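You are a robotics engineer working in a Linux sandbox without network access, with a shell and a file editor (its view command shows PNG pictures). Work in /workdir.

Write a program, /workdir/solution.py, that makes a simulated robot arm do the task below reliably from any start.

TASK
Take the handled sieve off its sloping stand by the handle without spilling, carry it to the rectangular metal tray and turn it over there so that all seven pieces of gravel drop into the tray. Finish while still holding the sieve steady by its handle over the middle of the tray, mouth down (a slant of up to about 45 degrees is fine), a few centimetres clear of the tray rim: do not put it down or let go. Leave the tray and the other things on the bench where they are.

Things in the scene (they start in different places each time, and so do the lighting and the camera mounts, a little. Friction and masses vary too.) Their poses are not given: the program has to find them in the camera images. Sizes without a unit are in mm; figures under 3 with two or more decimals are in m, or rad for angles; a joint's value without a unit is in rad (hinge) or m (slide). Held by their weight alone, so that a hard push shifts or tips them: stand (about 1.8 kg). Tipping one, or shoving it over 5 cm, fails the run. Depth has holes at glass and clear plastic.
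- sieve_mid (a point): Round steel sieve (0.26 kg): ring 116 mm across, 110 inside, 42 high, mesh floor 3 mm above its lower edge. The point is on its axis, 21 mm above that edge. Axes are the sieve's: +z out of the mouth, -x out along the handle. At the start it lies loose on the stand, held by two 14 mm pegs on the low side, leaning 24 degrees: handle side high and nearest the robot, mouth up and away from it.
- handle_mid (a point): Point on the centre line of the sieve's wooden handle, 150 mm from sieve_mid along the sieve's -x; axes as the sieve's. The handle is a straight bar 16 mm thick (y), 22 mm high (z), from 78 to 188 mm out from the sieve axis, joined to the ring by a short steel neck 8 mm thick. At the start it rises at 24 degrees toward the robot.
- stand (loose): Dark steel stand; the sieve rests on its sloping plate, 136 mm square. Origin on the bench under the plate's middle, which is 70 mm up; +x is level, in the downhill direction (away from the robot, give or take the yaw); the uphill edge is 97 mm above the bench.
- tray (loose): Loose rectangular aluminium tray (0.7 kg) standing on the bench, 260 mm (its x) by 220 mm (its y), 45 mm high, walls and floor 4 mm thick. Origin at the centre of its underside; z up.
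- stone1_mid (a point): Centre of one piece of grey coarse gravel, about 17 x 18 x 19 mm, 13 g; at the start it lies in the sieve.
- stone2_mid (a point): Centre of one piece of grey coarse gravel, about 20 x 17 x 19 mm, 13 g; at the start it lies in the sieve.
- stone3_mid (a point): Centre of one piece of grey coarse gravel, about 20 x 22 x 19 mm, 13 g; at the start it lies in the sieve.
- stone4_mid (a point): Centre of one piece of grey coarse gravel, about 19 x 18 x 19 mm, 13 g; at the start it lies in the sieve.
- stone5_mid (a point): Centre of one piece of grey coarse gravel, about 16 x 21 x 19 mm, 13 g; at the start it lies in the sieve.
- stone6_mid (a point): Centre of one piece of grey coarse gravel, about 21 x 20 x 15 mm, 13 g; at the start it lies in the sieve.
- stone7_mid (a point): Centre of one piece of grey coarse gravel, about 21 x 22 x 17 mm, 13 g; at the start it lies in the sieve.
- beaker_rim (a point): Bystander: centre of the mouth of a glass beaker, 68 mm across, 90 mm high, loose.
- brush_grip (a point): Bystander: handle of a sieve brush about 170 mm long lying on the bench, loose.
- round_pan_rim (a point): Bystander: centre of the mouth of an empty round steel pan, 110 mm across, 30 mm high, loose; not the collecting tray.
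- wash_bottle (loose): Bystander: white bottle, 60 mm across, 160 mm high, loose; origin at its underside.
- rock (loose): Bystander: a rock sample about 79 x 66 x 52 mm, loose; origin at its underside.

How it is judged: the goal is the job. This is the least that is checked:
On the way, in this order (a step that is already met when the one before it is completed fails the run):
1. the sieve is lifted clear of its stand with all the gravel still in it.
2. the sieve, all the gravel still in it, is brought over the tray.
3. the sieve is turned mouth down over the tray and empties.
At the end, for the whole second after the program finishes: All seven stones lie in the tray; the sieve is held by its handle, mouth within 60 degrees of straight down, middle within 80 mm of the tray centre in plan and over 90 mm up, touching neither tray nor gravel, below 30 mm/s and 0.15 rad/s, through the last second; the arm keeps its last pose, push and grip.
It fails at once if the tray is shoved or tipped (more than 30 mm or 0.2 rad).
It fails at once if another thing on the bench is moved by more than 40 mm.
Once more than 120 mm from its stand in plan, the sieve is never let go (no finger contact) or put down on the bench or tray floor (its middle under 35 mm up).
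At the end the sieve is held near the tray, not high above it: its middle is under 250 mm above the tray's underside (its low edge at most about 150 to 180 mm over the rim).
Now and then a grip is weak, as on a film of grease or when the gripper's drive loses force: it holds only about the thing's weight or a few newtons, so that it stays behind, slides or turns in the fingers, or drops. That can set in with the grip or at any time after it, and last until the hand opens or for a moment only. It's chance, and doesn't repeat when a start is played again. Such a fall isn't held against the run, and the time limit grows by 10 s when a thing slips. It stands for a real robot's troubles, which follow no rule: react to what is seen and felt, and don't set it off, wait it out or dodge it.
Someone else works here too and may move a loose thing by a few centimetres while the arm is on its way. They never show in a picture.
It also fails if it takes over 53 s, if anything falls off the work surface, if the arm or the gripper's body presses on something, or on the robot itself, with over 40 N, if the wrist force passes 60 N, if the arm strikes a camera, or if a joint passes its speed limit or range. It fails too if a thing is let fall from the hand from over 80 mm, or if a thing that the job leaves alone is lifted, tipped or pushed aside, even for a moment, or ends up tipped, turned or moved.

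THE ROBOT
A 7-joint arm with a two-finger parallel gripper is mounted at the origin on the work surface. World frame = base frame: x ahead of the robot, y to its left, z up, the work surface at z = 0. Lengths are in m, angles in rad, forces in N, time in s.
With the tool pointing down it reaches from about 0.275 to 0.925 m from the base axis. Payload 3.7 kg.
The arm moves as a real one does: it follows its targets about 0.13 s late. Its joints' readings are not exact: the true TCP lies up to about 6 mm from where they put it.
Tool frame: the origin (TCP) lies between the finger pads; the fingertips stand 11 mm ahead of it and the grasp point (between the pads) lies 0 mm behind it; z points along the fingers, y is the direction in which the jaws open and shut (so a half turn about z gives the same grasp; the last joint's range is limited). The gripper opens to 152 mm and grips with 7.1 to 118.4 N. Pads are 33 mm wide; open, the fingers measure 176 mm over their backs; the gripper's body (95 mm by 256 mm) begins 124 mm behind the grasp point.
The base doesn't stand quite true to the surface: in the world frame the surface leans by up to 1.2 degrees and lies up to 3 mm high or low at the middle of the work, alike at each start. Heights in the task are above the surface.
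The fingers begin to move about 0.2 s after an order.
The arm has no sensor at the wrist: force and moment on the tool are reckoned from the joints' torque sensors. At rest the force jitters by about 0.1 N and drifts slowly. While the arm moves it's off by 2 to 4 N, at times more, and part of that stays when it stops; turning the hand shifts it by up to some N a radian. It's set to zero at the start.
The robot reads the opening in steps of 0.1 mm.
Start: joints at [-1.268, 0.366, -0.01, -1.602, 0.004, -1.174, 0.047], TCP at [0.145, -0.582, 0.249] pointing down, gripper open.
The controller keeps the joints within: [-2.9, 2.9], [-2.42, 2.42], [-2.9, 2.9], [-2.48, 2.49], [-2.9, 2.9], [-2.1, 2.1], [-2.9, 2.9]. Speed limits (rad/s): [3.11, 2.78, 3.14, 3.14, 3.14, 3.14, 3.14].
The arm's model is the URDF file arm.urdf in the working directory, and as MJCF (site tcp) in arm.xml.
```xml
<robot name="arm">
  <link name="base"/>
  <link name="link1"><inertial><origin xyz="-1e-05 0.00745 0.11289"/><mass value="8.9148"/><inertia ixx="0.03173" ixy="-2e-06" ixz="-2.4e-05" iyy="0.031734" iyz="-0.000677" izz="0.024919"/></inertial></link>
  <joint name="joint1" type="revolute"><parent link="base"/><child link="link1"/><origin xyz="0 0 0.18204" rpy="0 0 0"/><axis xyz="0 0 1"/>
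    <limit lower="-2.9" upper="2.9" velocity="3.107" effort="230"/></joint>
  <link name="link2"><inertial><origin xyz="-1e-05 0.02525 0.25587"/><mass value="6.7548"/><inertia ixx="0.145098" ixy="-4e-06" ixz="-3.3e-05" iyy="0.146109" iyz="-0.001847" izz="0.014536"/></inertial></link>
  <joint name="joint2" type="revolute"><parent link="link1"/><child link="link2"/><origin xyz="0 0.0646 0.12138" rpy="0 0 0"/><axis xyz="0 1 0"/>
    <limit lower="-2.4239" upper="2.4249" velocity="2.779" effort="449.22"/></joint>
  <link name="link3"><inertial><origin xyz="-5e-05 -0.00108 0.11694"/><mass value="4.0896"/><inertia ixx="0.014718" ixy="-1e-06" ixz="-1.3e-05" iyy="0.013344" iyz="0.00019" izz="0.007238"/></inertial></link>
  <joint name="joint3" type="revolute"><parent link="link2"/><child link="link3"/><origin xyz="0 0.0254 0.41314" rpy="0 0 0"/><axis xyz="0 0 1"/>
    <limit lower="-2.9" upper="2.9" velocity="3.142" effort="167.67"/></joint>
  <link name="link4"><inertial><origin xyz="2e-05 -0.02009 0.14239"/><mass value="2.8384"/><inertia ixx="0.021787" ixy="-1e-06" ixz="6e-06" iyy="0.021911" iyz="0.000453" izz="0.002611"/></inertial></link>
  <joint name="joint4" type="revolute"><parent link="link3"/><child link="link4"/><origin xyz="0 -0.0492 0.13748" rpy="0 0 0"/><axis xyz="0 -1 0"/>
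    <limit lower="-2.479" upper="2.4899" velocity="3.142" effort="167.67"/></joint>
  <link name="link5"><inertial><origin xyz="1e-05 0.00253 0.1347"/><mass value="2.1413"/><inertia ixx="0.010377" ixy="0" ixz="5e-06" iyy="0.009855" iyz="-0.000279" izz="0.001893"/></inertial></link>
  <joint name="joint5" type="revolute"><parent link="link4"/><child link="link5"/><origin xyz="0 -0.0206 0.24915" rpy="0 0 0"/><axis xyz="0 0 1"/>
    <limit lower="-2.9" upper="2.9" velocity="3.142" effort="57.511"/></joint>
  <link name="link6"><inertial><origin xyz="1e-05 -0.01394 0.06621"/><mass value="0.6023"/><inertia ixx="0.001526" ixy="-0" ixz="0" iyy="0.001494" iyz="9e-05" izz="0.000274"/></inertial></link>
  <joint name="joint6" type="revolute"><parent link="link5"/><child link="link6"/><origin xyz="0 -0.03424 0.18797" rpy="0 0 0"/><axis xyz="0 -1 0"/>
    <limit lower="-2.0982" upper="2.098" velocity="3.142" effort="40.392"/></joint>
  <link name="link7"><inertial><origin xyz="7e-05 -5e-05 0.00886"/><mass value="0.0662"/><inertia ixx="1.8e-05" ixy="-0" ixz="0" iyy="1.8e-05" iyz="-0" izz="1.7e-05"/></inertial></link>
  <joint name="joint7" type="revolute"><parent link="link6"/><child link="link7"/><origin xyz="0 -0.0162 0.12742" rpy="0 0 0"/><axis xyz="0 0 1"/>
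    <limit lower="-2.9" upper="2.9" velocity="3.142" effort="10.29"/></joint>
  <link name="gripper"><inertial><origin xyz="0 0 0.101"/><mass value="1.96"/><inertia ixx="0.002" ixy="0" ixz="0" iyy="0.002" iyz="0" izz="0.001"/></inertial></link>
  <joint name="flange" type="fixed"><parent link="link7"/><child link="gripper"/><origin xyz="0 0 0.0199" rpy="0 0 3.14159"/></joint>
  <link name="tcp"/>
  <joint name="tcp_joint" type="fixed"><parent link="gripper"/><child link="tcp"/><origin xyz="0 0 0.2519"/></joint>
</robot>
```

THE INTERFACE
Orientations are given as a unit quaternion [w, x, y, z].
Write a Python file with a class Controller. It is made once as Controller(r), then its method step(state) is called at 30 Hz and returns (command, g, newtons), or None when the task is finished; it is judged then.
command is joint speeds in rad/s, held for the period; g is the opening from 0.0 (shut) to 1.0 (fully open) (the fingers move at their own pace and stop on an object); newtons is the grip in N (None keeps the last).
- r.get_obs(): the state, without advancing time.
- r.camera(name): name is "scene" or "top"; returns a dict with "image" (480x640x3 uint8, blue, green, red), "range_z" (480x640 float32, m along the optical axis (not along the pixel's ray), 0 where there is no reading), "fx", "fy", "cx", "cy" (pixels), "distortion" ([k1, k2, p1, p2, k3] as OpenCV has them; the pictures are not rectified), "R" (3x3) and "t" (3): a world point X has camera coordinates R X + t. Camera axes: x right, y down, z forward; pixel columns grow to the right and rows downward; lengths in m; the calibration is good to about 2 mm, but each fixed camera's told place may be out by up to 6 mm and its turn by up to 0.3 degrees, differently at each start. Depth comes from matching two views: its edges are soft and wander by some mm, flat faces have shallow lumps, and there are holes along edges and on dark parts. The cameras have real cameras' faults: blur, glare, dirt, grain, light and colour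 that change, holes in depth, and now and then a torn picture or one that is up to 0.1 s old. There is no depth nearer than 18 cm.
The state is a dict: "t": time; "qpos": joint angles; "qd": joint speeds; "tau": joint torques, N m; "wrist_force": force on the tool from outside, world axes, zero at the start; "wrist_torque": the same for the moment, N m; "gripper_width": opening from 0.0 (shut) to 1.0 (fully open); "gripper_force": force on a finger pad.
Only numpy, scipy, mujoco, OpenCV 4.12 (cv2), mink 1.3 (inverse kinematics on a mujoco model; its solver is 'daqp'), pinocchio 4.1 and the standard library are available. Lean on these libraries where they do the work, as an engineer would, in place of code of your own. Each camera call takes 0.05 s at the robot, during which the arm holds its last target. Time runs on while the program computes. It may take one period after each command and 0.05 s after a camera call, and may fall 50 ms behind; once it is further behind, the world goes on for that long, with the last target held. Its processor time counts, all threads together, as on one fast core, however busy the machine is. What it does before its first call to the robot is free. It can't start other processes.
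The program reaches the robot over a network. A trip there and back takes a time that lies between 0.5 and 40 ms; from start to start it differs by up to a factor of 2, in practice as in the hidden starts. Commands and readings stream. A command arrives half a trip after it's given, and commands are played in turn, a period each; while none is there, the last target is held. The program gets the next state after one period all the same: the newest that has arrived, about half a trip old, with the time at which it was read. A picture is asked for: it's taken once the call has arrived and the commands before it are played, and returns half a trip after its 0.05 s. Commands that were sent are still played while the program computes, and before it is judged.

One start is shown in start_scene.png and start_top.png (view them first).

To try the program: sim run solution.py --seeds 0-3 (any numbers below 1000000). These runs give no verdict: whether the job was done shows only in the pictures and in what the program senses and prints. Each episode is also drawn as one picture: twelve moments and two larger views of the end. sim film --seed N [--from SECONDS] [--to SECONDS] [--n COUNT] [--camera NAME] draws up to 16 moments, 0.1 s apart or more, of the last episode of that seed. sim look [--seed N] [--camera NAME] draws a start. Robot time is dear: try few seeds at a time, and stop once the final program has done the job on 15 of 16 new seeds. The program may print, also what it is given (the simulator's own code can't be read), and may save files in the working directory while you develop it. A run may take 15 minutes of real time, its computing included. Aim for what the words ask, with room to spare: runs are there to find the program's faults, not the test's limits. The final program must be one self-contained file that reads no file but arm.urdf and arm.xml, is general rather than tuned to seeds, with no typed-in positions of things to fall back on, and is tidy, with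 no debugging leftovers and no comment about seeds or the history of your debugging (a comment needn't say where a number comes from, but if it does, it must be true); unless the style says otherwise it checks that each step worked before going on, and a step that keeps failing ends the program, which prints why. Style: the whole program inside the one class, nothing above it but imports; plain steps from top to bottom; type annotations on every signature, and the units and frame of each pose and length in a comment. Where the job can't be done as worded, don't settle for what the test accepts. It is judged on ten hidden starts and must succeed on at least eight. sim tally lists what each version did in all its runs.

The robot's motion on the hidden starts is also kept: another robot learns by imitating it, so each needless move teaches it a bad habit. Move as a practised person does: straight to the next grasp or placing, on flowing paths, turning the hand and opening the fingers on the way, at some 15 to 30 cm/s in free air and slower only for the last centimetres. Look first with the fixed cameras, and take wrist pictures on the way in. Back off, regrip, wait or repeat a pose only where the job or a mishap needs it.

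View /workdir/start_scene.png

View /workdir/start_top.png

```bash
cd /workdir; ls -la; cat arm.xml; sim --help; sim run --help; nproc
```

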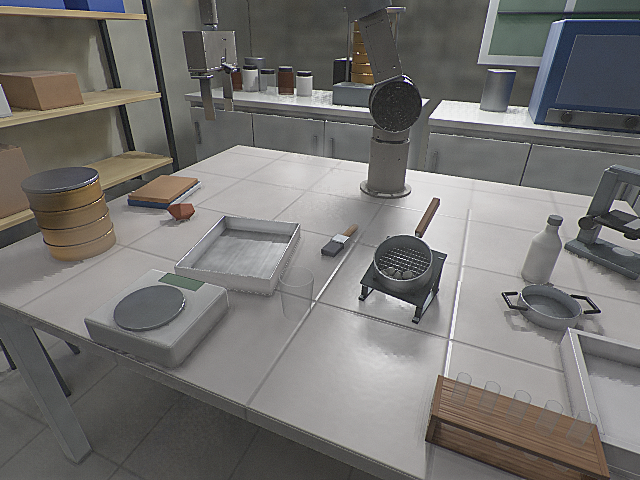

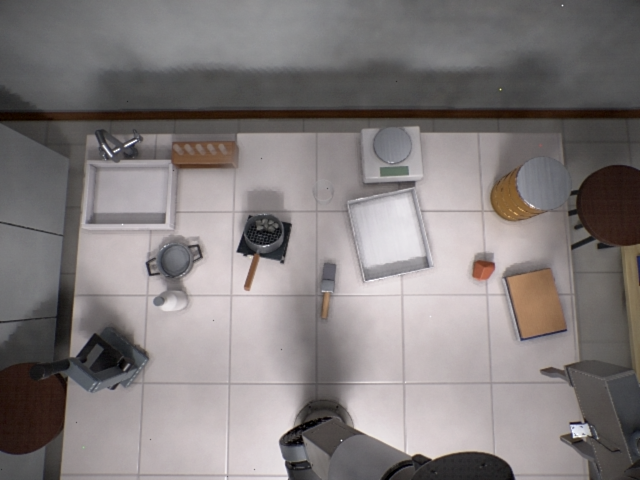

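```text
total 884
drwxr-xr-x  3 agent agent   4096 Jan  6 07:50 .
drwxr-xr-x 23 root  root    4096 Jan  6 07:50 ..
-rw-r--r--  1 agent agent   3485 Jan  1  1970 arm.urdf
-rw-r--r--  1 agent agent   2421 Jan  1  1970 arm.xml
drwxr-xr-x  2 agent agent   4096 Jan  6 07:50 pics
-rw-r--r--  1 agent agent 532247 Jan  1  1970 start_scene.png
-rw-r--r--  1 agent agent 349691 Jan  1  1970 start_top.png
<mujoco model="arm">
  <compiler angle="radian" eulerseq="XYZ"/>
  <worldbody>
    <body name="link1" pos="0 0 0.18204" euler="0 0 0">
      <joint name="joint1" axis="0 0 1" range="-2.9 2.9" armature="7.8"/>
      <inertial pos="-1e-05 0.00745 0.11289" mass="8.9148" fullinertia="0.03173 0.031734 0.024919 -2e-06 -2.4e-05 -0.000677"/>
      <body name="link2" pos="0 0.0646 0.12138" euler="0 0 0">
        <joint name="joint2" axis="0 1 0" range="-2.4239 2.4249" armature="20.4"/>
        <inertial pos="-1e-05 0.02525 0.25587" mass="6.7548" fullinertia="0.145098 0.146109 0.014536 -4e-06 -3.3e-05 -0.001847"/>
        <body name="link3" pos="0 0.0254 0.41314" euler="0 0 0">
          <joint name="joint3" axis="0 0 1" range="-2.9 2.9" armature="4.38"/>
          <inertial pos="-5e-05 -0.00108 0.11694" mass="4.0896" fullinertia="0.014718 0.013344 0.007238 -1e-06 -1.3e-05 0.00019"/>
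          <body name="link4" pos="0 -0.0492 0.13748" euler="0 0 0">
            <joint name="joint4" axis="0 -1 0" range="-2.479 2.4899" armature="2.67"/>
            <inertial pos="2e-05 -0.02009 0.14239" mass="2.8384" fullinertia="0.021787 0.021911 0.002611 -1e-06 6e-06 0.000453"/>
            <body name="link5" pos="0 -0.0206 0.24915" euler="0 0 0">
              <joint name="joint5" axis="0 0 1" range="-2.9 2.9" armature="0.292"/>
              <inertial pos="1e-05 0.00253 0.1347" mass="2.1413" fullinertia="0.010377 0.009855 0.001893 0 5e-06 -0.000279"/>
              <body name="link6" pos="0 -0.03424 0.18797" euler="0 0 0">
                <joint name="joint6" axis="0 -1 0" range="-2.0982 2.098" armature="0.275"/>
                <inertial pos="1e-05 -0.01394 0.06621" mass="0.6023" fullinertia="0.001526 0.001494 0.000274 -0 0 9e-05"/>
                <body name="link7" pos="0 -0.0162 0.12742" euler="0 0 0">
                  <joint name="joint7" axis="0 0 1" range="-2.9 2.9" armature="0.0347"/>
                  <inertial pos="7e-05 -5e-05 0.00886" mass="0.0662" fullinertia="1.8e-05 1.8e-05 1.7e-05 -0 0 -0"/>
                  <body name="gripper" pos="0 0 0.0199" euler="0 0 3.14159">
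                    <inertial pos="0 0 0.101" mass="1.96" diaginertia="0.002 0.002 0.001"/>
                    <site name="tcp" pos="0 0 0.2519"/>
                  </body>
                </body>
              </body>
            </body>
          </body>
        </body>
      </body>
    </body>
  </worldbody>
</mujoco>usage: sim [-h] {run,look,film,tally} ...

positional arguments:
  {run,look,film,tally}

options:
  -h, --help            show this help message and exit
usage: sim run [-h] [--seeds SEEDS] [--film] program

positional arguments:
  program

options:
  -h, --help     show this help message and exit
  --seeds SEEDS
  --film
4
```

```bash
cd /workdir; mkdir -p dev data; cat > dev/cap.py <<'E'
import numpy as np, pickle, os, time
class Controller:
    def __init__(self, r):
        self.r=r
    def step(self, s):
        d={'state':s}
        for n in ('top','scene'):
            d[n]=[self.r.camera(n) for i in range(3)]
        k=len(os.listdir('/workdir/data'))
        fn='/workdir/data/cap_%d.pkl'%(time.time_ns())
        pickle.dump(d,open(fn,'wb'))
        print(fn, s, self.r.get_obs()['t'])
        return None
E
sim run dev/cap.py --seeds 0-7; ls data pics; sim look --help; sim film --help
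```

```text
seed 0: ran (1.6 s)
  peaks (forces smoothed over 0.04 s; joint_speed as a share of its limit): {'wrist_N': 0.05, 'joint_speed': 0.0}
  printed:
    /workdir/data/cap_1799221952816952323.pkl {'t': 0.0, 'qpos': array([-1.26821113,  0.36686043, -0.01000347, -1.60257218,  0.00402821,
           -1.17369682,  0.04680411]), 'qd': array([-0.00206045, -0.00071086, -0.00166767, -0.00015672,  0.00094594,
            0.00338413,  0.00023973]), 'tau': array([ 2.89748259e-01, -6.69721287e+01, -2.33642660e+00,  2.11834871e+01,
           -1.12669710e+00, -5.07192567e-02,  2.42025635e-02]), 'wrist_force': array([0., 0., 0.]), 'wrist_torque': array([-0.00319948, -0.00206954, -0.00481252]), 'gripper_force': 0.0, 'gripper_width': 0.99973111227702} 0.3
seed 1: ran (1.61 s)
  peaks (forces smoothed over 0.04 s; joint_speed as a share of its limit): {'wrist_N': 0.05, 'joint_speed': 0.0}
  printed:
    /workdir/data/cap_1799221952127925514.pkl {'t': 0.0, 'qpos': array([-1.2682084 ,  0.36686294, -0.01000728, -1.6025749 ,  0.00402898,
           -1.1736896 ,  0.04679872]), 'qd': array([-1.76370781e-03,  4.27667371e-05,  2.20394595e-03,  1.59880508e-03,
            1.20066297e-03,  1.84379536e-03,  8.21105897e-04]), 'tau': array([ 2.93271032e-01, -6.69459159e+01, -2.32382516e+00,  2.12146905e+01,
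           -1.10334709e+00, -4.06517118e-02,  2.37921418e-02]), 'wrist_force': array([0., 0., 0.]), 'wrist_torque': array([ 0.00474905, -0.0108656 ,  0.0032147 ]), 'gripper_force': 0.0, 'gripper_width': 0.99973111227702} 0.3083
seed 2: ran (1.61 s)
  peaks (forces smoothed over 0.04 s; joint_speed as a share of its limit): {'wrist_N': 0.05, 'joint_speed': 0.0}
  printed:
    /workdir/data/cap_1799221951697676806.pkl {'t': 0.0, 'qpos': array([-1.26820472,  0.36686303, -0.01000552, -1.60257244,  0.00402601,
           -1.17368741,  0.04680054]), 'qd': array([ 0.00123382,  0.00085242,  0.00122906, -0.00163613,  0.00095015,
            0.00080836,  0.00019382]), 'tau': array([ 2.89275370e-01, -6.69699763e+01, -2.36300223e+00,  2.11832012e+01,
           -1.11951583e+00, -4.89402324e-02, -4.15070500e-03]), 'wrist_force': array([0., 0., 0.]), 'wrist_torque': array([ 0.00119603,  0.00623977, -0.00339841]), 'gripper_force': 0.0, 'gripper_width': 0.99973111227702} 0.3083
seed 3: ran (1.61 s)
  peaks (forces smoothed over 0.04 s; joint_speed as a share of its limit): {'wrist_N': 0.05, 'joint_speed': 0.0}
  printed:
    /workdir/data/cap_1799221950376613526.pkl {'t': 0.0, 'qpos': array([-1.26820737,  0.36686254, -0.01000825, -1.60257275,  0.00403266,
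           -1.17369104,  0.0468014 ]), 'qd': array([ 1.74566226e-04,  1.25292731e-03, -3.87519560e-04, -1.16365204e-03,
           -3.29910002e-05, -9.31266064e-04, -7.08101846e-05]), 'tau': array([ 3.15888177e-01, -6.69587825e+01, -2.34931683e+00,  2.11592623e+01,
           -1.12019732e+00, -3.37256758e-02,  2.92628616e-02]), 'wrist_force': array([0., 0., 0.]), 'wrist_torque': array([-0.0031607 , -0.00439394, -0.0067191 ]), 'gripper_force': 0.0, 'gripper_width': 0.99973111227702} 0.3083
seed 4: ran (1.61 s)
  peaks (forces smoothed over 0.04 s; joint_speed as a share of its limit): {'wrist_N': 0.05, 'joint_speed': 0.0}
  printed:
    /workdir/data/cap_1799221972608722390.pkl {'t': 0.0, 'qpos': array([-1.26820775,  0.36686305, -0.01000629, -1.60257056,  0.00402955,
           -1.17369122,  0.04679547]), 'qd': array([-6.17894266e-04, -7.71574738e-04, -9.18677041e-04,  3.21867877e-04,
            7.45299629e-04, -1.03041368e-04, -7.60716716e-05]), 'tau': array([ 2.98682282e-01, -6.69911904e+01, -2.35889583e+00,  2.11880083e+01,
           -1.13212184e+00, -1.44316379e-02, -1.05007482e-02]), 'wrist_force': array([0., 0., 0.]), 'wrist_torque': array([ 0.01248017, -0.00896378,  0.01340227]), 'gripper_force': 0.0, 'gripper_width': 0.99973111227702} 0.3083
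seed 5: ran (1.61 s)
  peaks (forces smoothed over 0.04 s; joint_speed as a share of its limit): {'wrist_N': 0.05, 'joint_speed': 0.0}
  printed:
    /workdir/data/cap_1799221974290780916.pkl {'t': 0.0, 'qpos': array([-1.26820716,  0.36686016, -0.010007  , -1.60257691,  0.00403007,
           -1.17369465,  0.04679465]), 'qd': array([-0.00102651, -0.00166925,  0.00063003, -0.00018836,  0.00086149,
           -0.00225594, -0.00125262]), 'tau': array([ 3.09615568e-01, -6.69975571e+01, -2.33487140e+00,  2.11471967e+01,
           -1.13685199e+00, -5.54501344e-02,  3.48996036e-02]), 'wrist_force': array([0., 0., 0.]), 'wrist_torque': array([-0.00105472,  0.00282315,  0.00452553]), 'gripper_force': 0.0, 'gripper_width': 0.99973111227702} 0.3083
seed 6: ran (1.61 s)
  peaks (forces smoothed over 0.04 s; joint_speed as a share of its limit): {'wrist_N': 0.05, 'joint_speed': 0.0}
  printed:
    /workdir/data/cap_1799221975676251833.pkl {'t': 0.0, 'qpos': array([-1.26821137,  0.36685971, -0.0100071 , -1.60257392,  0.0040251 ,
           -1.17368788,  0.04679937]), 'qd': array([ 0.0001026 , -0.00093044, -0.00063462,  0.00047197,  0.00038003,
           -0.00022702,  0.0001161 ]), 'tau': array([ 3.20911994e-01, -6.69472743e+01, -2.33530793e+00,  2.11881895e+01,
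           -1.14843475e+00, -3.55039095e-02,  5.49088829e-03]), 'wrist_force': array([0., 0., 0.]), 'wrist_torque': array([0.00549057, 0.00199808, 0.00254656]), 'gripper_force': 0.0, 'gripper_width': 0.99973111227702} 0.3083
seed 7: ran (1.61 s)
  peaks (forces smoothed over 0.04 s; joint_speed as a share of its limit): {'wrist_N': 0.05, 'joint_speed': 0.0}
  printed:
    /workdir/data/cap_1799221975372701513.pkl {'t': 0.0, 'qpos': array([-1.26821037,  0.36686314, -0.01000768, -1.60257796,  0.00402957,
           -1.17369377,  0.04679923]), 'qd': array([ 6.06881941e-05,  3.07696864e-04,  1.67824733e-03, -1.31971752e-03,
            7.14798459e-04,  1.09735263e-03, -8.35989851e-04]), 'tau': array([ 3.43534288e-01, -6.69881524e+01, -2.37890383e+00,  2.12124466e+01,
           -1.13404915e+00, -7.89006692e-02,  2.61291475e-02]), 'wrist_force': array([0., 0., 0.]), 'wrist_torque': array([-0.0067022 ,  0.00448836,  0.01215925]), 'gripper_force': 0.0, 'gripper_width': 0.99973111227702} 0.3083
8 run
data:
cap_1799221950376613526.pkl
cap_1799221951697676806.pkl
cap_1799221952127925514.pkl
cap_1799221952816952323.pkl
cap_1799221972608722390.pkl
cap_1799221974290780916.pkl
cap_1799221975372701513.pkl
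cap_1799221975676251833.pkl

pics:
usage: sim look [-h] [--seed SEED] [--camera CAMERA]

options:
  -h, --help       show this help message and exit
  --seed SEED
  --camera CAMERA
usage: sim film [-h] [--seed SEED] [--from START] [--to STOP] [--n N]
                [--camera CAMERA]

options:
  -h, --help       show this help message and exit
  --seed SEED
  --from START
  --to STOP
  --n N
  --camera CAMERA
```

```bash
cd /workdir/data; i=0; for f in 1952816952323 1952127925514 1951697676806 1950376613526 1972608722390 1974290780916 1975676251833 1975372701513; do mv cap_179922$f.pkl s$i.pkl; i=$((i+1)); done; cd ..
cat > dev/v.py <<'E'
import pickle,numpy as np,cv2
np.set_printoptions(precision=4,suppress=True)
for n in ('top','scene'):
    ims=[]
    for i in range(8):
        d=pickle.load(open(f'data/s{i}.pkl','rb'))
        c=d[n][0]; ims.append(c['image'])
        if i<2: print(n,{k:v for k,v in c.items() if k not in('image','range_z')}, -np.array(c['R']).T@c['t'])
    cv2.imwrite(f'pics/{n}_all.png',np.vstack([np.hstack(ims[i:i+2]) for i in range(0,8,2)]))
E
python3 dev/v.py
```

View /workdir/pics/top_all.png

View /workdir/pics/scene_all.png

```text
top {'fx': 391.97, 'fy': 391.51, 'cx': 324.31, 'cy': 243.04, 'distortion': array([-0.0529,  0.0582,  0.0001,  0.0002, -0.0191]), 'R': array([[-0.0073, -0.9999,  0.0079],
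       [-0.9936,  0.0064, -0.1126],
       [ 0.1126, -0.0087, -0.9936]]), 't': array([-0.0125,  0.5667,  1.1857])} [ 0.4295 -0.0058  1.2421]
top {'fx': 391.97, 'fy': 391.51, 'cx': 324.31, 'cy': 243.04, 'distortion': array([-0.0529,  0.0582,  0.0001,  0.0002, -0.0191]), 'R': array([[-0.0204, -0.9998,  0.0039],
       [-0.9925,  0.0198, -0.1209],
       [ 0.1208, -0.0063, -0.9927]]), 't': array([0.008 , 0.5608, 1.2049])} [0.4112 0.0046 1.2638]
scene {'fx': 366.73, 'fy': 366.79, 'cx': 320.78, 'cy': 231.74, 'distortion': array([-0.0328,  0.0366, -0.0002,  0.    , -0.0126]), 'R': array([[-0.3611,  0.9325,  0.0038],
       [ 0.4717,  0.1862, -0.8619],
       [-0.8044, -0.3094, -0.5071]]), 't': array([ 0.1975, -0.1699,  1.3268])} [1.2188 0.2581 0.5257]
scene {'fx': 366.73, 'fy': 366.79, 'cx': 320.78, 'cy': 231.74, 'distortion': array([-0.0328,  0.0366, -0.0002,  0.    , -0.0126]), 'R': array([[-0.3222,  0.9467,  0.0025],
       [ 0.4552,  0.1573, -0.8764],
       [-0.83  , -0.2812, -0.4816]]), 't': array([ 0.1708, -0.1644,  1.3155])} [1.2218 0.2342 0.489 ]
```

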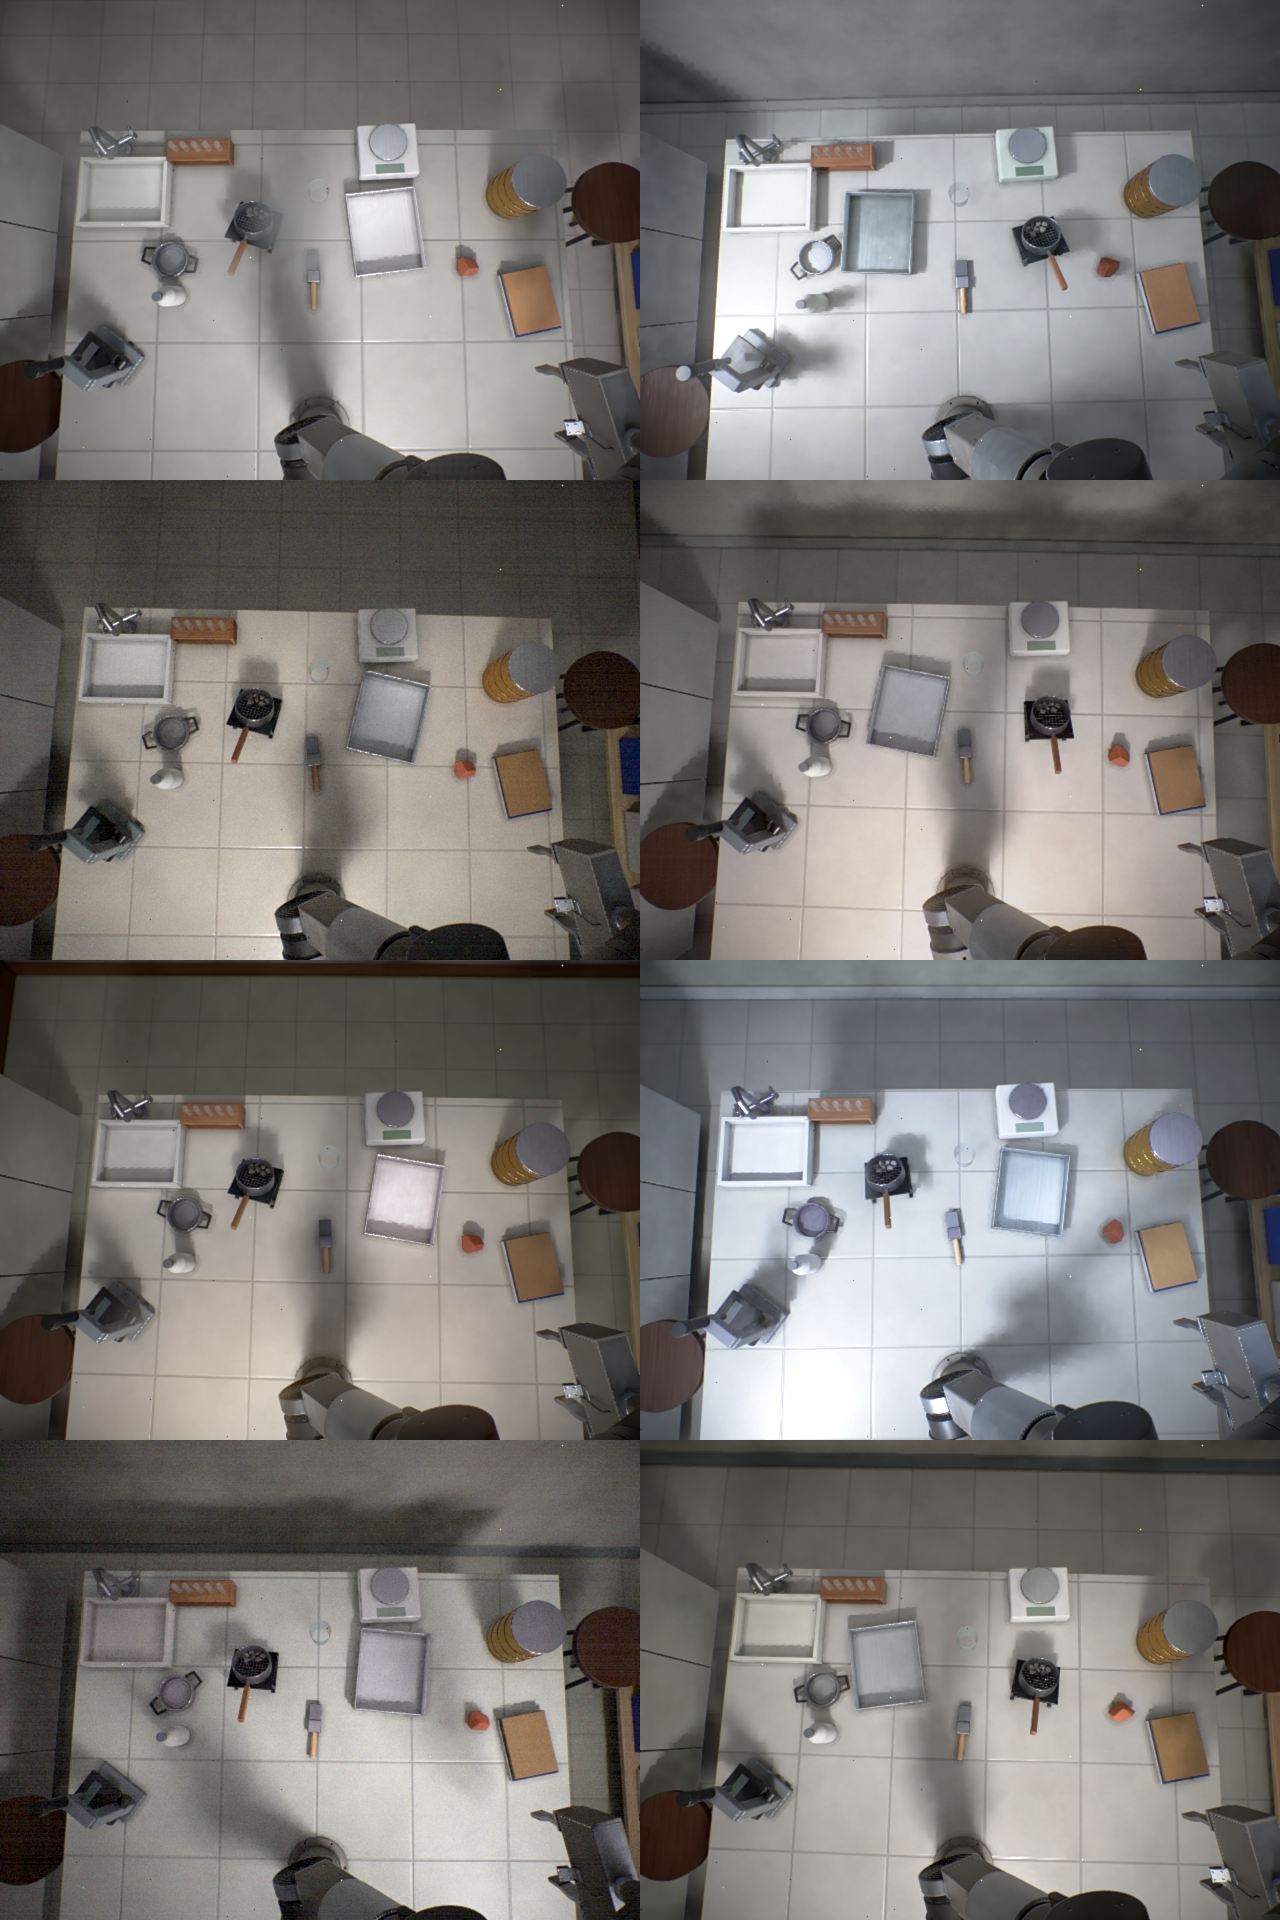

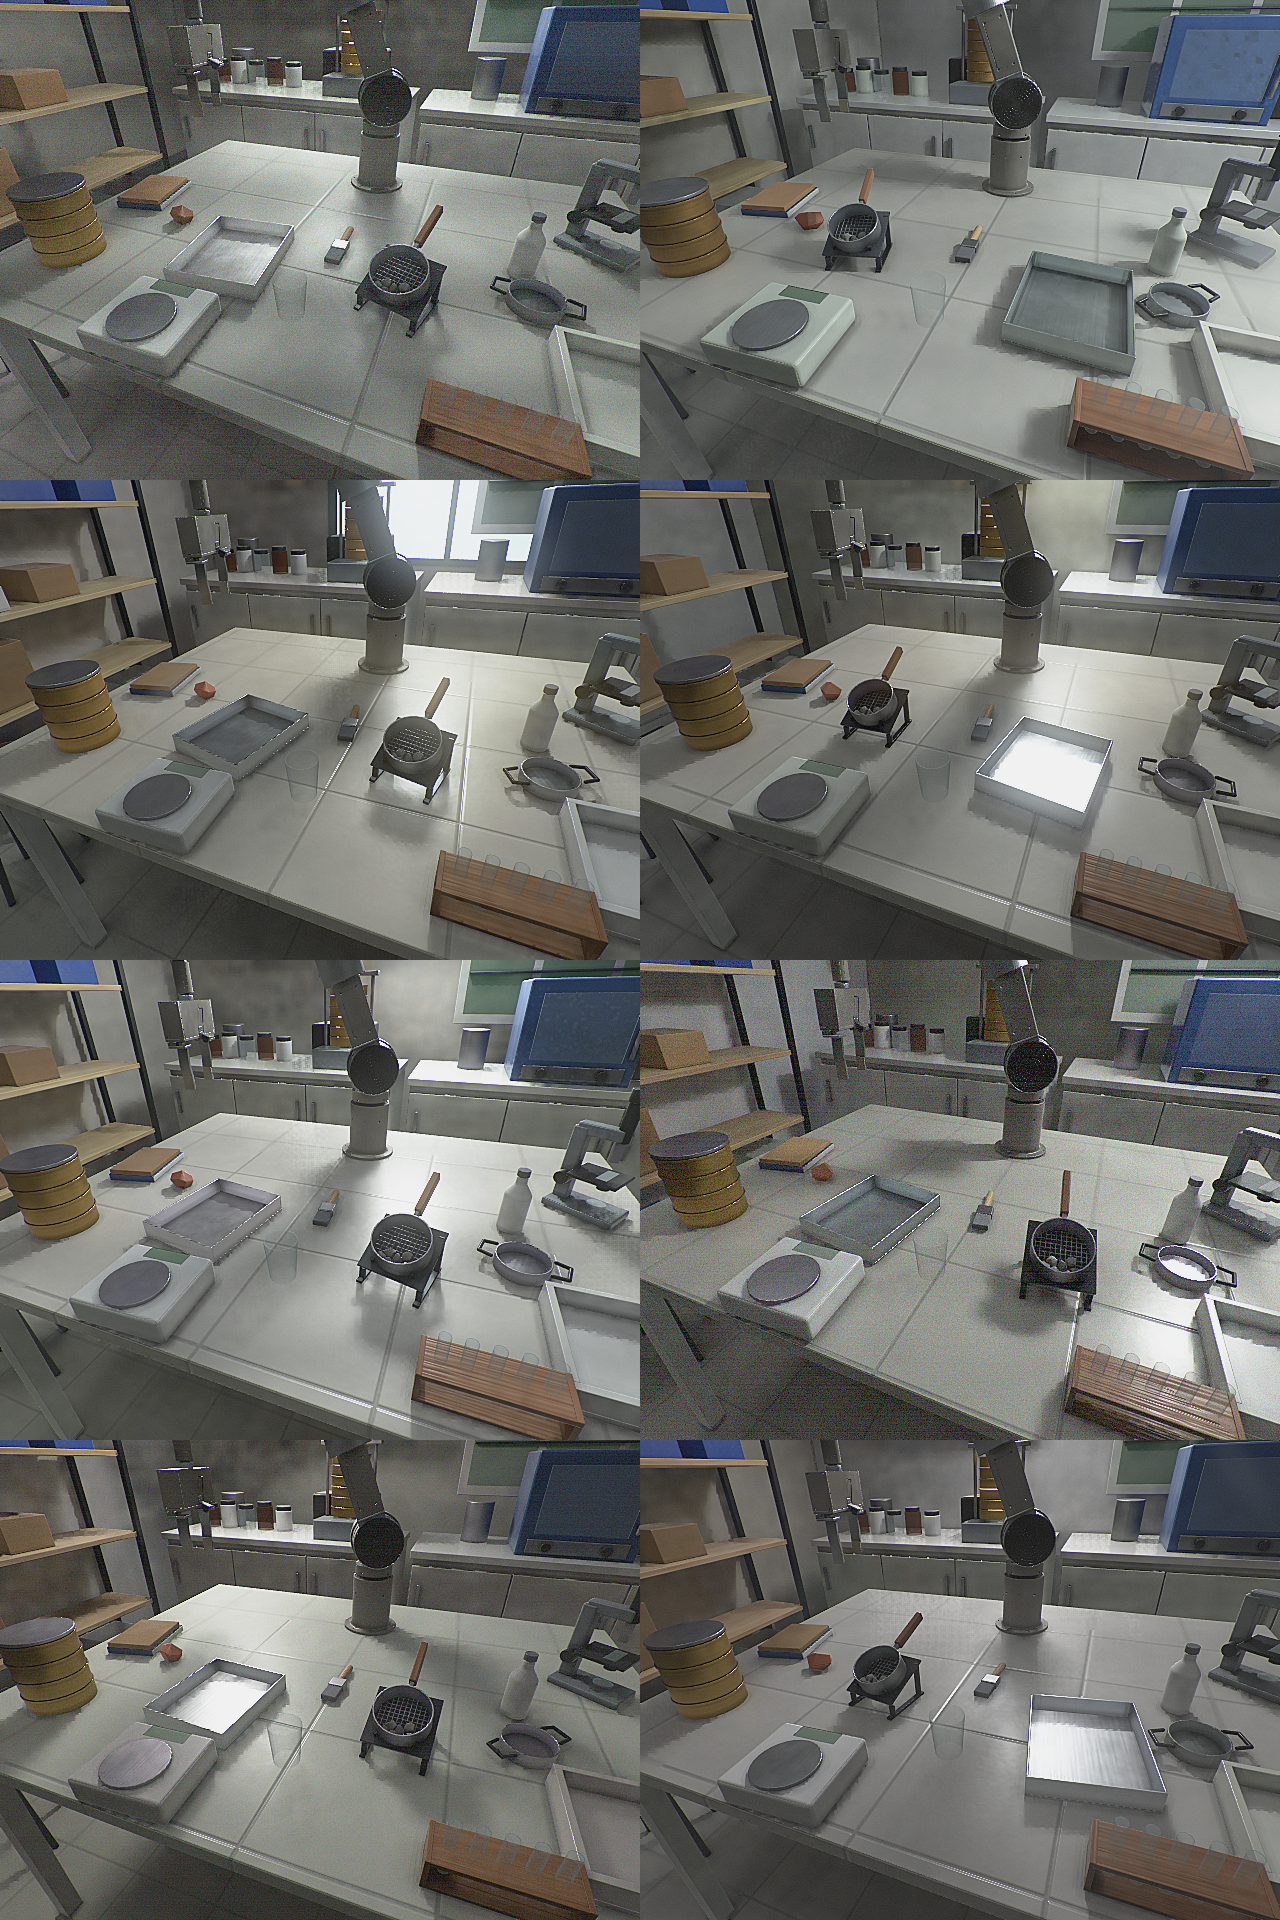

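```bash
cd /workdir; cat > dev/c.py <<'E'
import pickle,numpy as np,cv2
np.set_printoptions(precision=4,suppress=True,linewidth=160)
def load(i): return pickle.load(open(f'/workdir/data/s{i}.pkl','rb'))
def cloud(c):
    K=np.array([[c['fx'],0,c['cx']],[0,c['fy'],c['cy']],[0,0,1]])
    u,v=np.meshgrid(np.arange(640.),np.arange(480.))
    n=cv2.undistortPoints(np.stack([u,v],-1).reshape(-1,1,2),K,np.array(c['distortion'])).reshape(480,640,2)
    z=c['range_z']
    P=np.dstack([n*z[...,None],z])
    return (P-c['t'])@c['R'], z>0
E
cat > dev/v2.py <<'E'
import sys; sys.path.insert(0,'dev')
from c import *
rows=[]
for i in (0,1,3):
    d=load(i); row=[]
    for n,sl in (('top',np.s_[140:330,190:470]),('scene',np.s_[160:350,160:440])):
        c=d[n][0]; P,ok=cloud(c)
        h=cv2.applyColorMap(np.clip((P[...,2]+.02)/.22*255,0,255).astype(np.uint8),cv2.COLORMAP_TURBO); h[~ok]=0
        row.append(cv2.resize(h[sl],None,fx=3,fy=3,interpolation=cv2.INTER_NEAREST))
    rows.append(np.hstack(row))
cv2.imwrite('pics/h.png',np.vstack(rows))
d=load(4)
cv2.imwrite('pics/g.png',np.hstack([cv2.resize(d['top'][0]['image'][330:480,490:640],None,fx=5,fy=5,interpolation=cv2.INTER_CUBIC),cv2.resize(d['scene'][0]['image'][0:150,120:270],None,fx=5,fy=5,interpolation=cv2.INTER_CUBIC)]))
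E
python3 dev/v2.py
```

View /workdir/pics/h.png

View /workdir/pics/g.png

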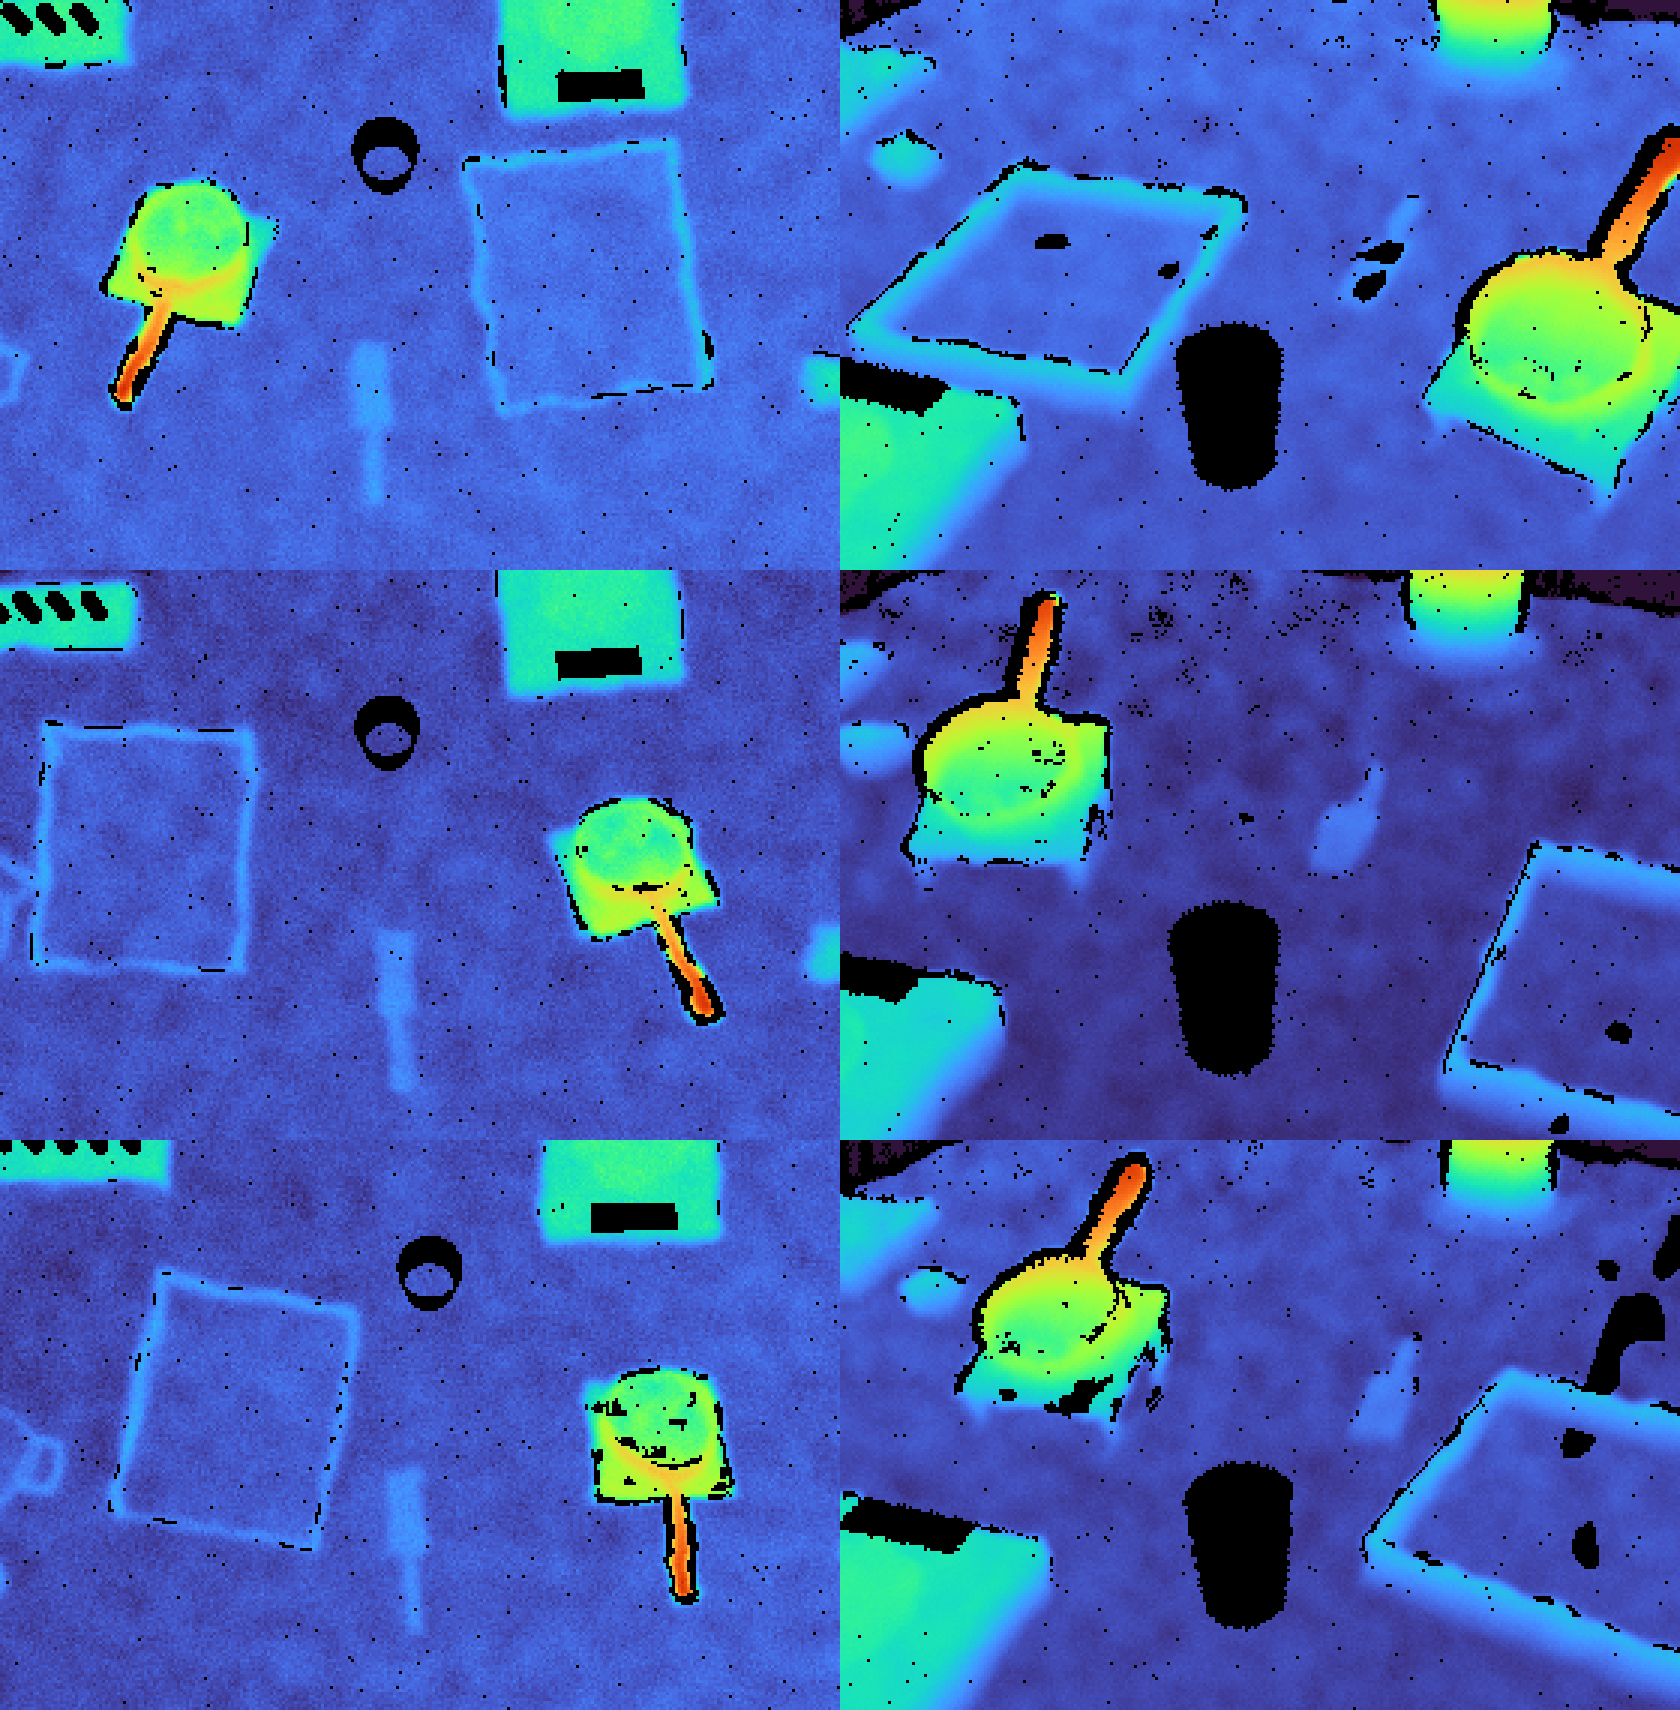

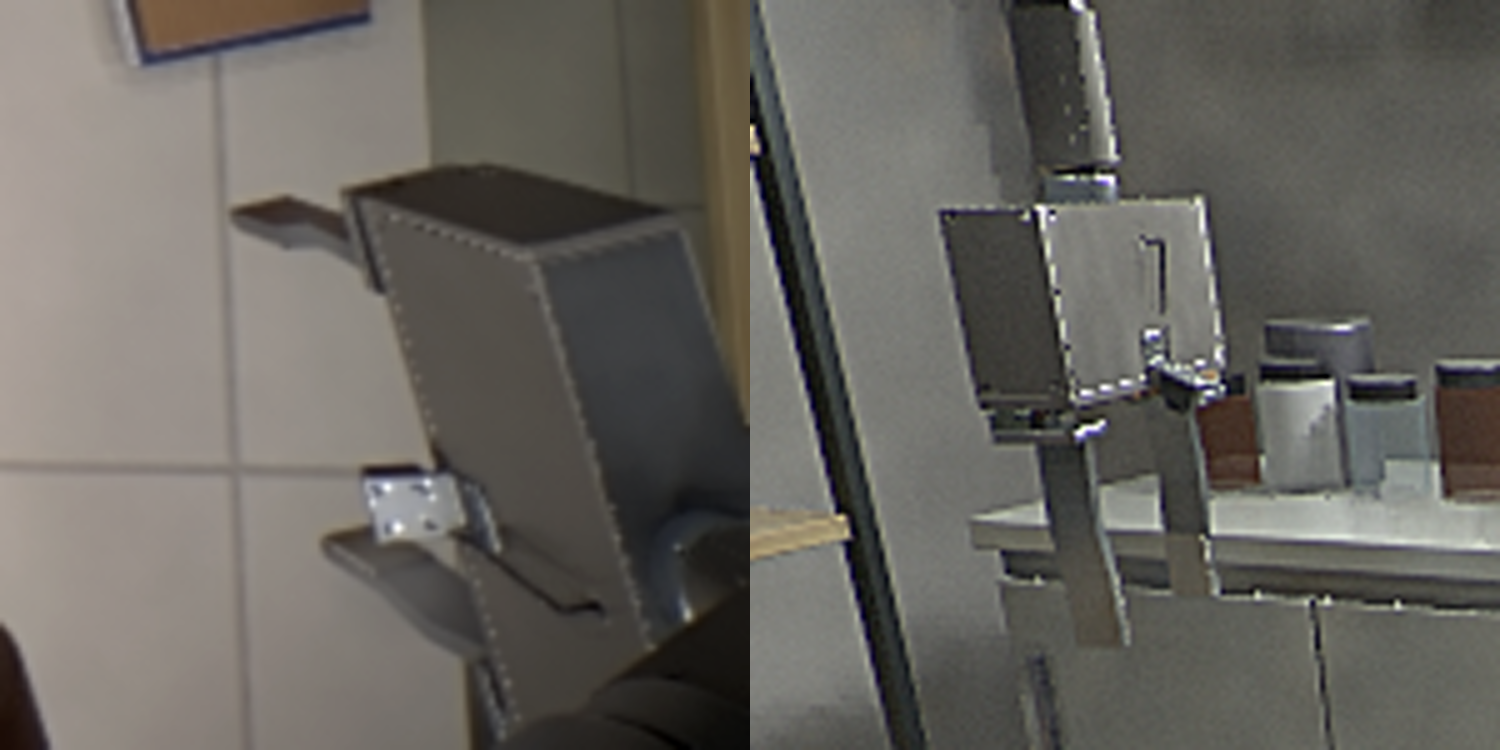

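```bash
cd /workdir; cat > dev/k.py <<'E'
import numpy as np, mujoco, mink, time
from scipy.spatial.transform import Rotation as Rot
np.set_printoptions(precision=2,suppress=True,linewidth=160)
m=mujoco.MjModel.from_xml_path('arm.xml'); cfg=mink.Configuration(m)
q0=np.array([-1.268, 0.366, -0.01, -1.602, 0.004, -1.174, 0.047])
cfg.update(q0); print(cfg.get_transform_frame_to_world('tcp','site').as_matrix())
ft=mink.FrameTask('tcp','site',1.,.3); pt=mink.PostureTask(m,1e-2)
lim=[mink.ConfigurationLimit(m)]
def ik(T,n=3):
    ft.set_target(mink.SE3.from_matrix(T))
    for i in range(n):
        pt.set_target(cfg.q)
        cfg.integrate_inplace(mink.solve_ik(cfg,[ft,pt],1.,'daqp',limits=lim),1.)
    return np.linalg.norm(ft.compute_error(cfg))
def S(p,y,pi,r):
    T=np.eye(4);T[:3,:3]=Rot.from_euler('ZYX',[y,pi,r],degrees=True).as_matrix();T[:3,3]=p;return T
def G(a,d=.115):
    a=np.radians(a);z=np.array([np.cos(a),0,-np.sin(a)]);y=np.array([0,1,0.])
    T=np.eye(4);T[:3,:3]=np.c_[np.cross(y,z),y,z];T[0,3]=-d;return T
for sy in (1,-1):
  for yaw in (-25,0,25):
    for a in (25,32,40):
        cfg.update(np.array([sy*.35,0.1,0,-2.2,0,-.3,0]))
        e=ik(S([.64,sy*.22,.09],yaw,24,0)@G(a),40)
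        print(sy,yaw,a,'%.4f'%e,cfg.q,cfg.data.xpos[6])
E
python3 dev/k.py
cat > dev/v3.py <<'E'
import sys; sys.path.insert(0,'dev')
from c import *
for i in range(8):
    d=load(i)
    for n in ('top','scene'):
        P,ok=cloud(d[n][0]); p=P[ok]; r=np.hypot(p[:,0],p[:,1]); p=p[(r>.2)&(r<.9)&(p[:,0]>.2)&(abs(p[:,2])<.03)]
        k=np.zeros(3);k[2]=np.median(p[:,2]);A=np.c_[p[:,:2],np.ones(len(p))]
        for th in (.015,.008,.005,.005):
            s=abs(A@k-p[:,2])<th;k=np.linalg.lstsq(A[s],p[s,2],rcond=None)[0]
        h=P[...,2]-P[...,:2]@k[:2]-k[2]
        s=ok&(h>.135)&(h<.2)&(P[...,0]>.35)&(abs(P[...,1])<.38)
        print(i,n,k,k@[.6,0,1],np.std((A@k-p[:,2])[abs(A@k-p[:,2])<.01]).round(4),P[s].mean(0),s.sum())
E
python3 dev/v3.py
```

```text
[[ 0.24 -0.97 -0.    0.15]
 [-0.97 -0.24  0.   -0.58]
 [-0.   -0.   -1.    0.25]
 [ 0.    0.    0.    1.  ]]
1 -25 25 0.0000 [ 0.67  0.41  0.25 -2.25 -1.31 -0.83 -0.71] [0.3  0.37 0.43]
1 -25 32 0.0000 [ 0.55  0.37  0.33 -2.21 -1.14 -0.77 -0.92] [0.33 0.35 0.46]
1 -25 40 0.0000 [ 0.35  0.34  0.5  -2.16 -0.94 -0.76 -1.17] [0.37 0.34 0.49]
1 0 25 0.0000 [ 0.83  0.35 -0.37 -2.42 -2.41 -0.32 -0.25] [0.27 0.2  0.44]
1 0 32 0.0000 [ 0.69  0.29 -0.19 -2.39 -1.79 -0.24 -0.88] [0.3  0.21 0.46]
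1 0 40 0.0000 [ 0.37  0.23  0.24 -2.33 -0.99 -0.36 -1.65] [0.35 0.22 0.49]
1 25 25 0.0000 [ 0.09  0.24 -0.03 -2.38  2.12 -0.3   0.72] [0.32 0.06 0.45]
1 25 32 0.0000 [ 0.4   0.26 -0.19 -2.23  1.14 -0.18  1.85] [0.35 0.09 0.48]
1 25 40 0.0000 [ 0.61  0.31 -0.35 -2.12  0.56 -0.31  2.51] [0.39 0.12 0.5 ]
-1 -25 25 0.0370 [-0.39  0.23  0.   -2.48 -2.9  -0.27 -0.19] [ 0.31 -0.07  0.44]
-1 -25 32 0.0000 [ 0.48  0.51 -0.84 -2.35 -0.95  0.28 -1.88] [ 0.33 -0.07  0.46]
-1 -25 40 0.0000 [-0.78  0.16  0.63 -2.44 -1.03 -0.24 -1.91] [ 0.38 -0.09  0.49]
-1 0 25 0.0000 [-0.67  0.3  -0.08 -2.27  1.57 -0.48  0.98] [ 0.28 -0.23  0.45]
-1 0 32 0.0000 [-0.46  0.29 -0.18 -2.17  1.16 -0.42  1.5 ] [ 0.33 -0.22  0.48]
-1 0 40 0.0000 [-0.43  0.28 -0.08 -2.11  0.62 -0.42  2.11] [ 0.37 -0.21  0.5 ]
-1 25 25 0.0000 [-0.7   0.49 -0.23 -1.96  1.14 -0.91  0.97] [ 0.32 -0.38  0.45]
-1 25 32 0.0000 [-0.64  0.45 -0.2  -1.92  0.96 -0.82  1.2 ] [ 0.36 -0.36  0.48]
-1 25 40 0.0000 [-0.72  0.38  0.05 -1.93  0.61 -0.71  1.59] [ 0.4  -0.33  0.5 ]
0 top [-0.0037 -0.0048  0.0078] 0.0056084499379346064 0.0034 [0.5038 0.2333 0.1533] 99
0 scene [-0.008  -0.0029  0.0078] 0.0030256320716793485 0.0026 [0.5052 0.23   0.1547] 246
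1 top [-0.006  -0.0017  0.0025] -0.0010799291276730382 0.0035 [ 0.4445 -0.2736  0.1516] 101
1 scene [-0.0042 -0.0038 -0.0053] -0.007789245340896573 0.0027 [ 0.465  -0.2798  0.1451] 161
2 top [-0.0008 -0.0058  0.0073] 0.00685244496595083 0.0035 [0.4733 0.229  0.1547] 92
2 scene [-0.0056 -0.0025 -0.0043] -0.0077209845841648 0.0026 [0.4786 0.232  0.1453] 222
3 top [-0.0024 -0.0088  0.002 ] 0.0005724335938050633 0.0035 [ 0.4392 -0.2551  0.1508] 102
3 scene [-0.0028 -0.0074 -0.002 ] -0.0037493281194677644 0.0027 [ 0.443  -0.2493  0.1491] 164
4 top [-0.0027 -0.0041 -0.0075] -0.009093567997243432 0.0035 [0.5121 0.2576 0.1403] 96
4 scene [-0.0088 -0.008   0.0108] 0.0055742013196109184 0.0026 [0.5296 0.2502 0.1554] 264
5 top [-0.0034 -0.0053 -0.0111] -0.013134258410328708 0.0035 [0.5217 0.2092 0.1352] 58
5 scene [-0.0072 -0.0098  0.0086] 0.0042610009914643195 0.0026 [0.5319 0.2058 0.1535] 230
6 top [-0.0018 -0.0085 -0.0046] -0.005715415238779965 0.0035 [0.4879 0.2131 0.1409] 103
6 scene [-0.0023 -0.0044 -0.0009] -0.0022592129303530928 0.0026 [0.5006 0.2115 0.1496] 195
7 top [ 0.0019 -0.0055 -0.011 ] -0.009884265405272829 0.0035 [ 0.4476 -0.1894  0.1415] 67
7 scene [-0.0073 -0.0044  0.0029] -0.0014562207663178293 0.0026 [ 0.4503 -0.1845  0.1514] 231
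```

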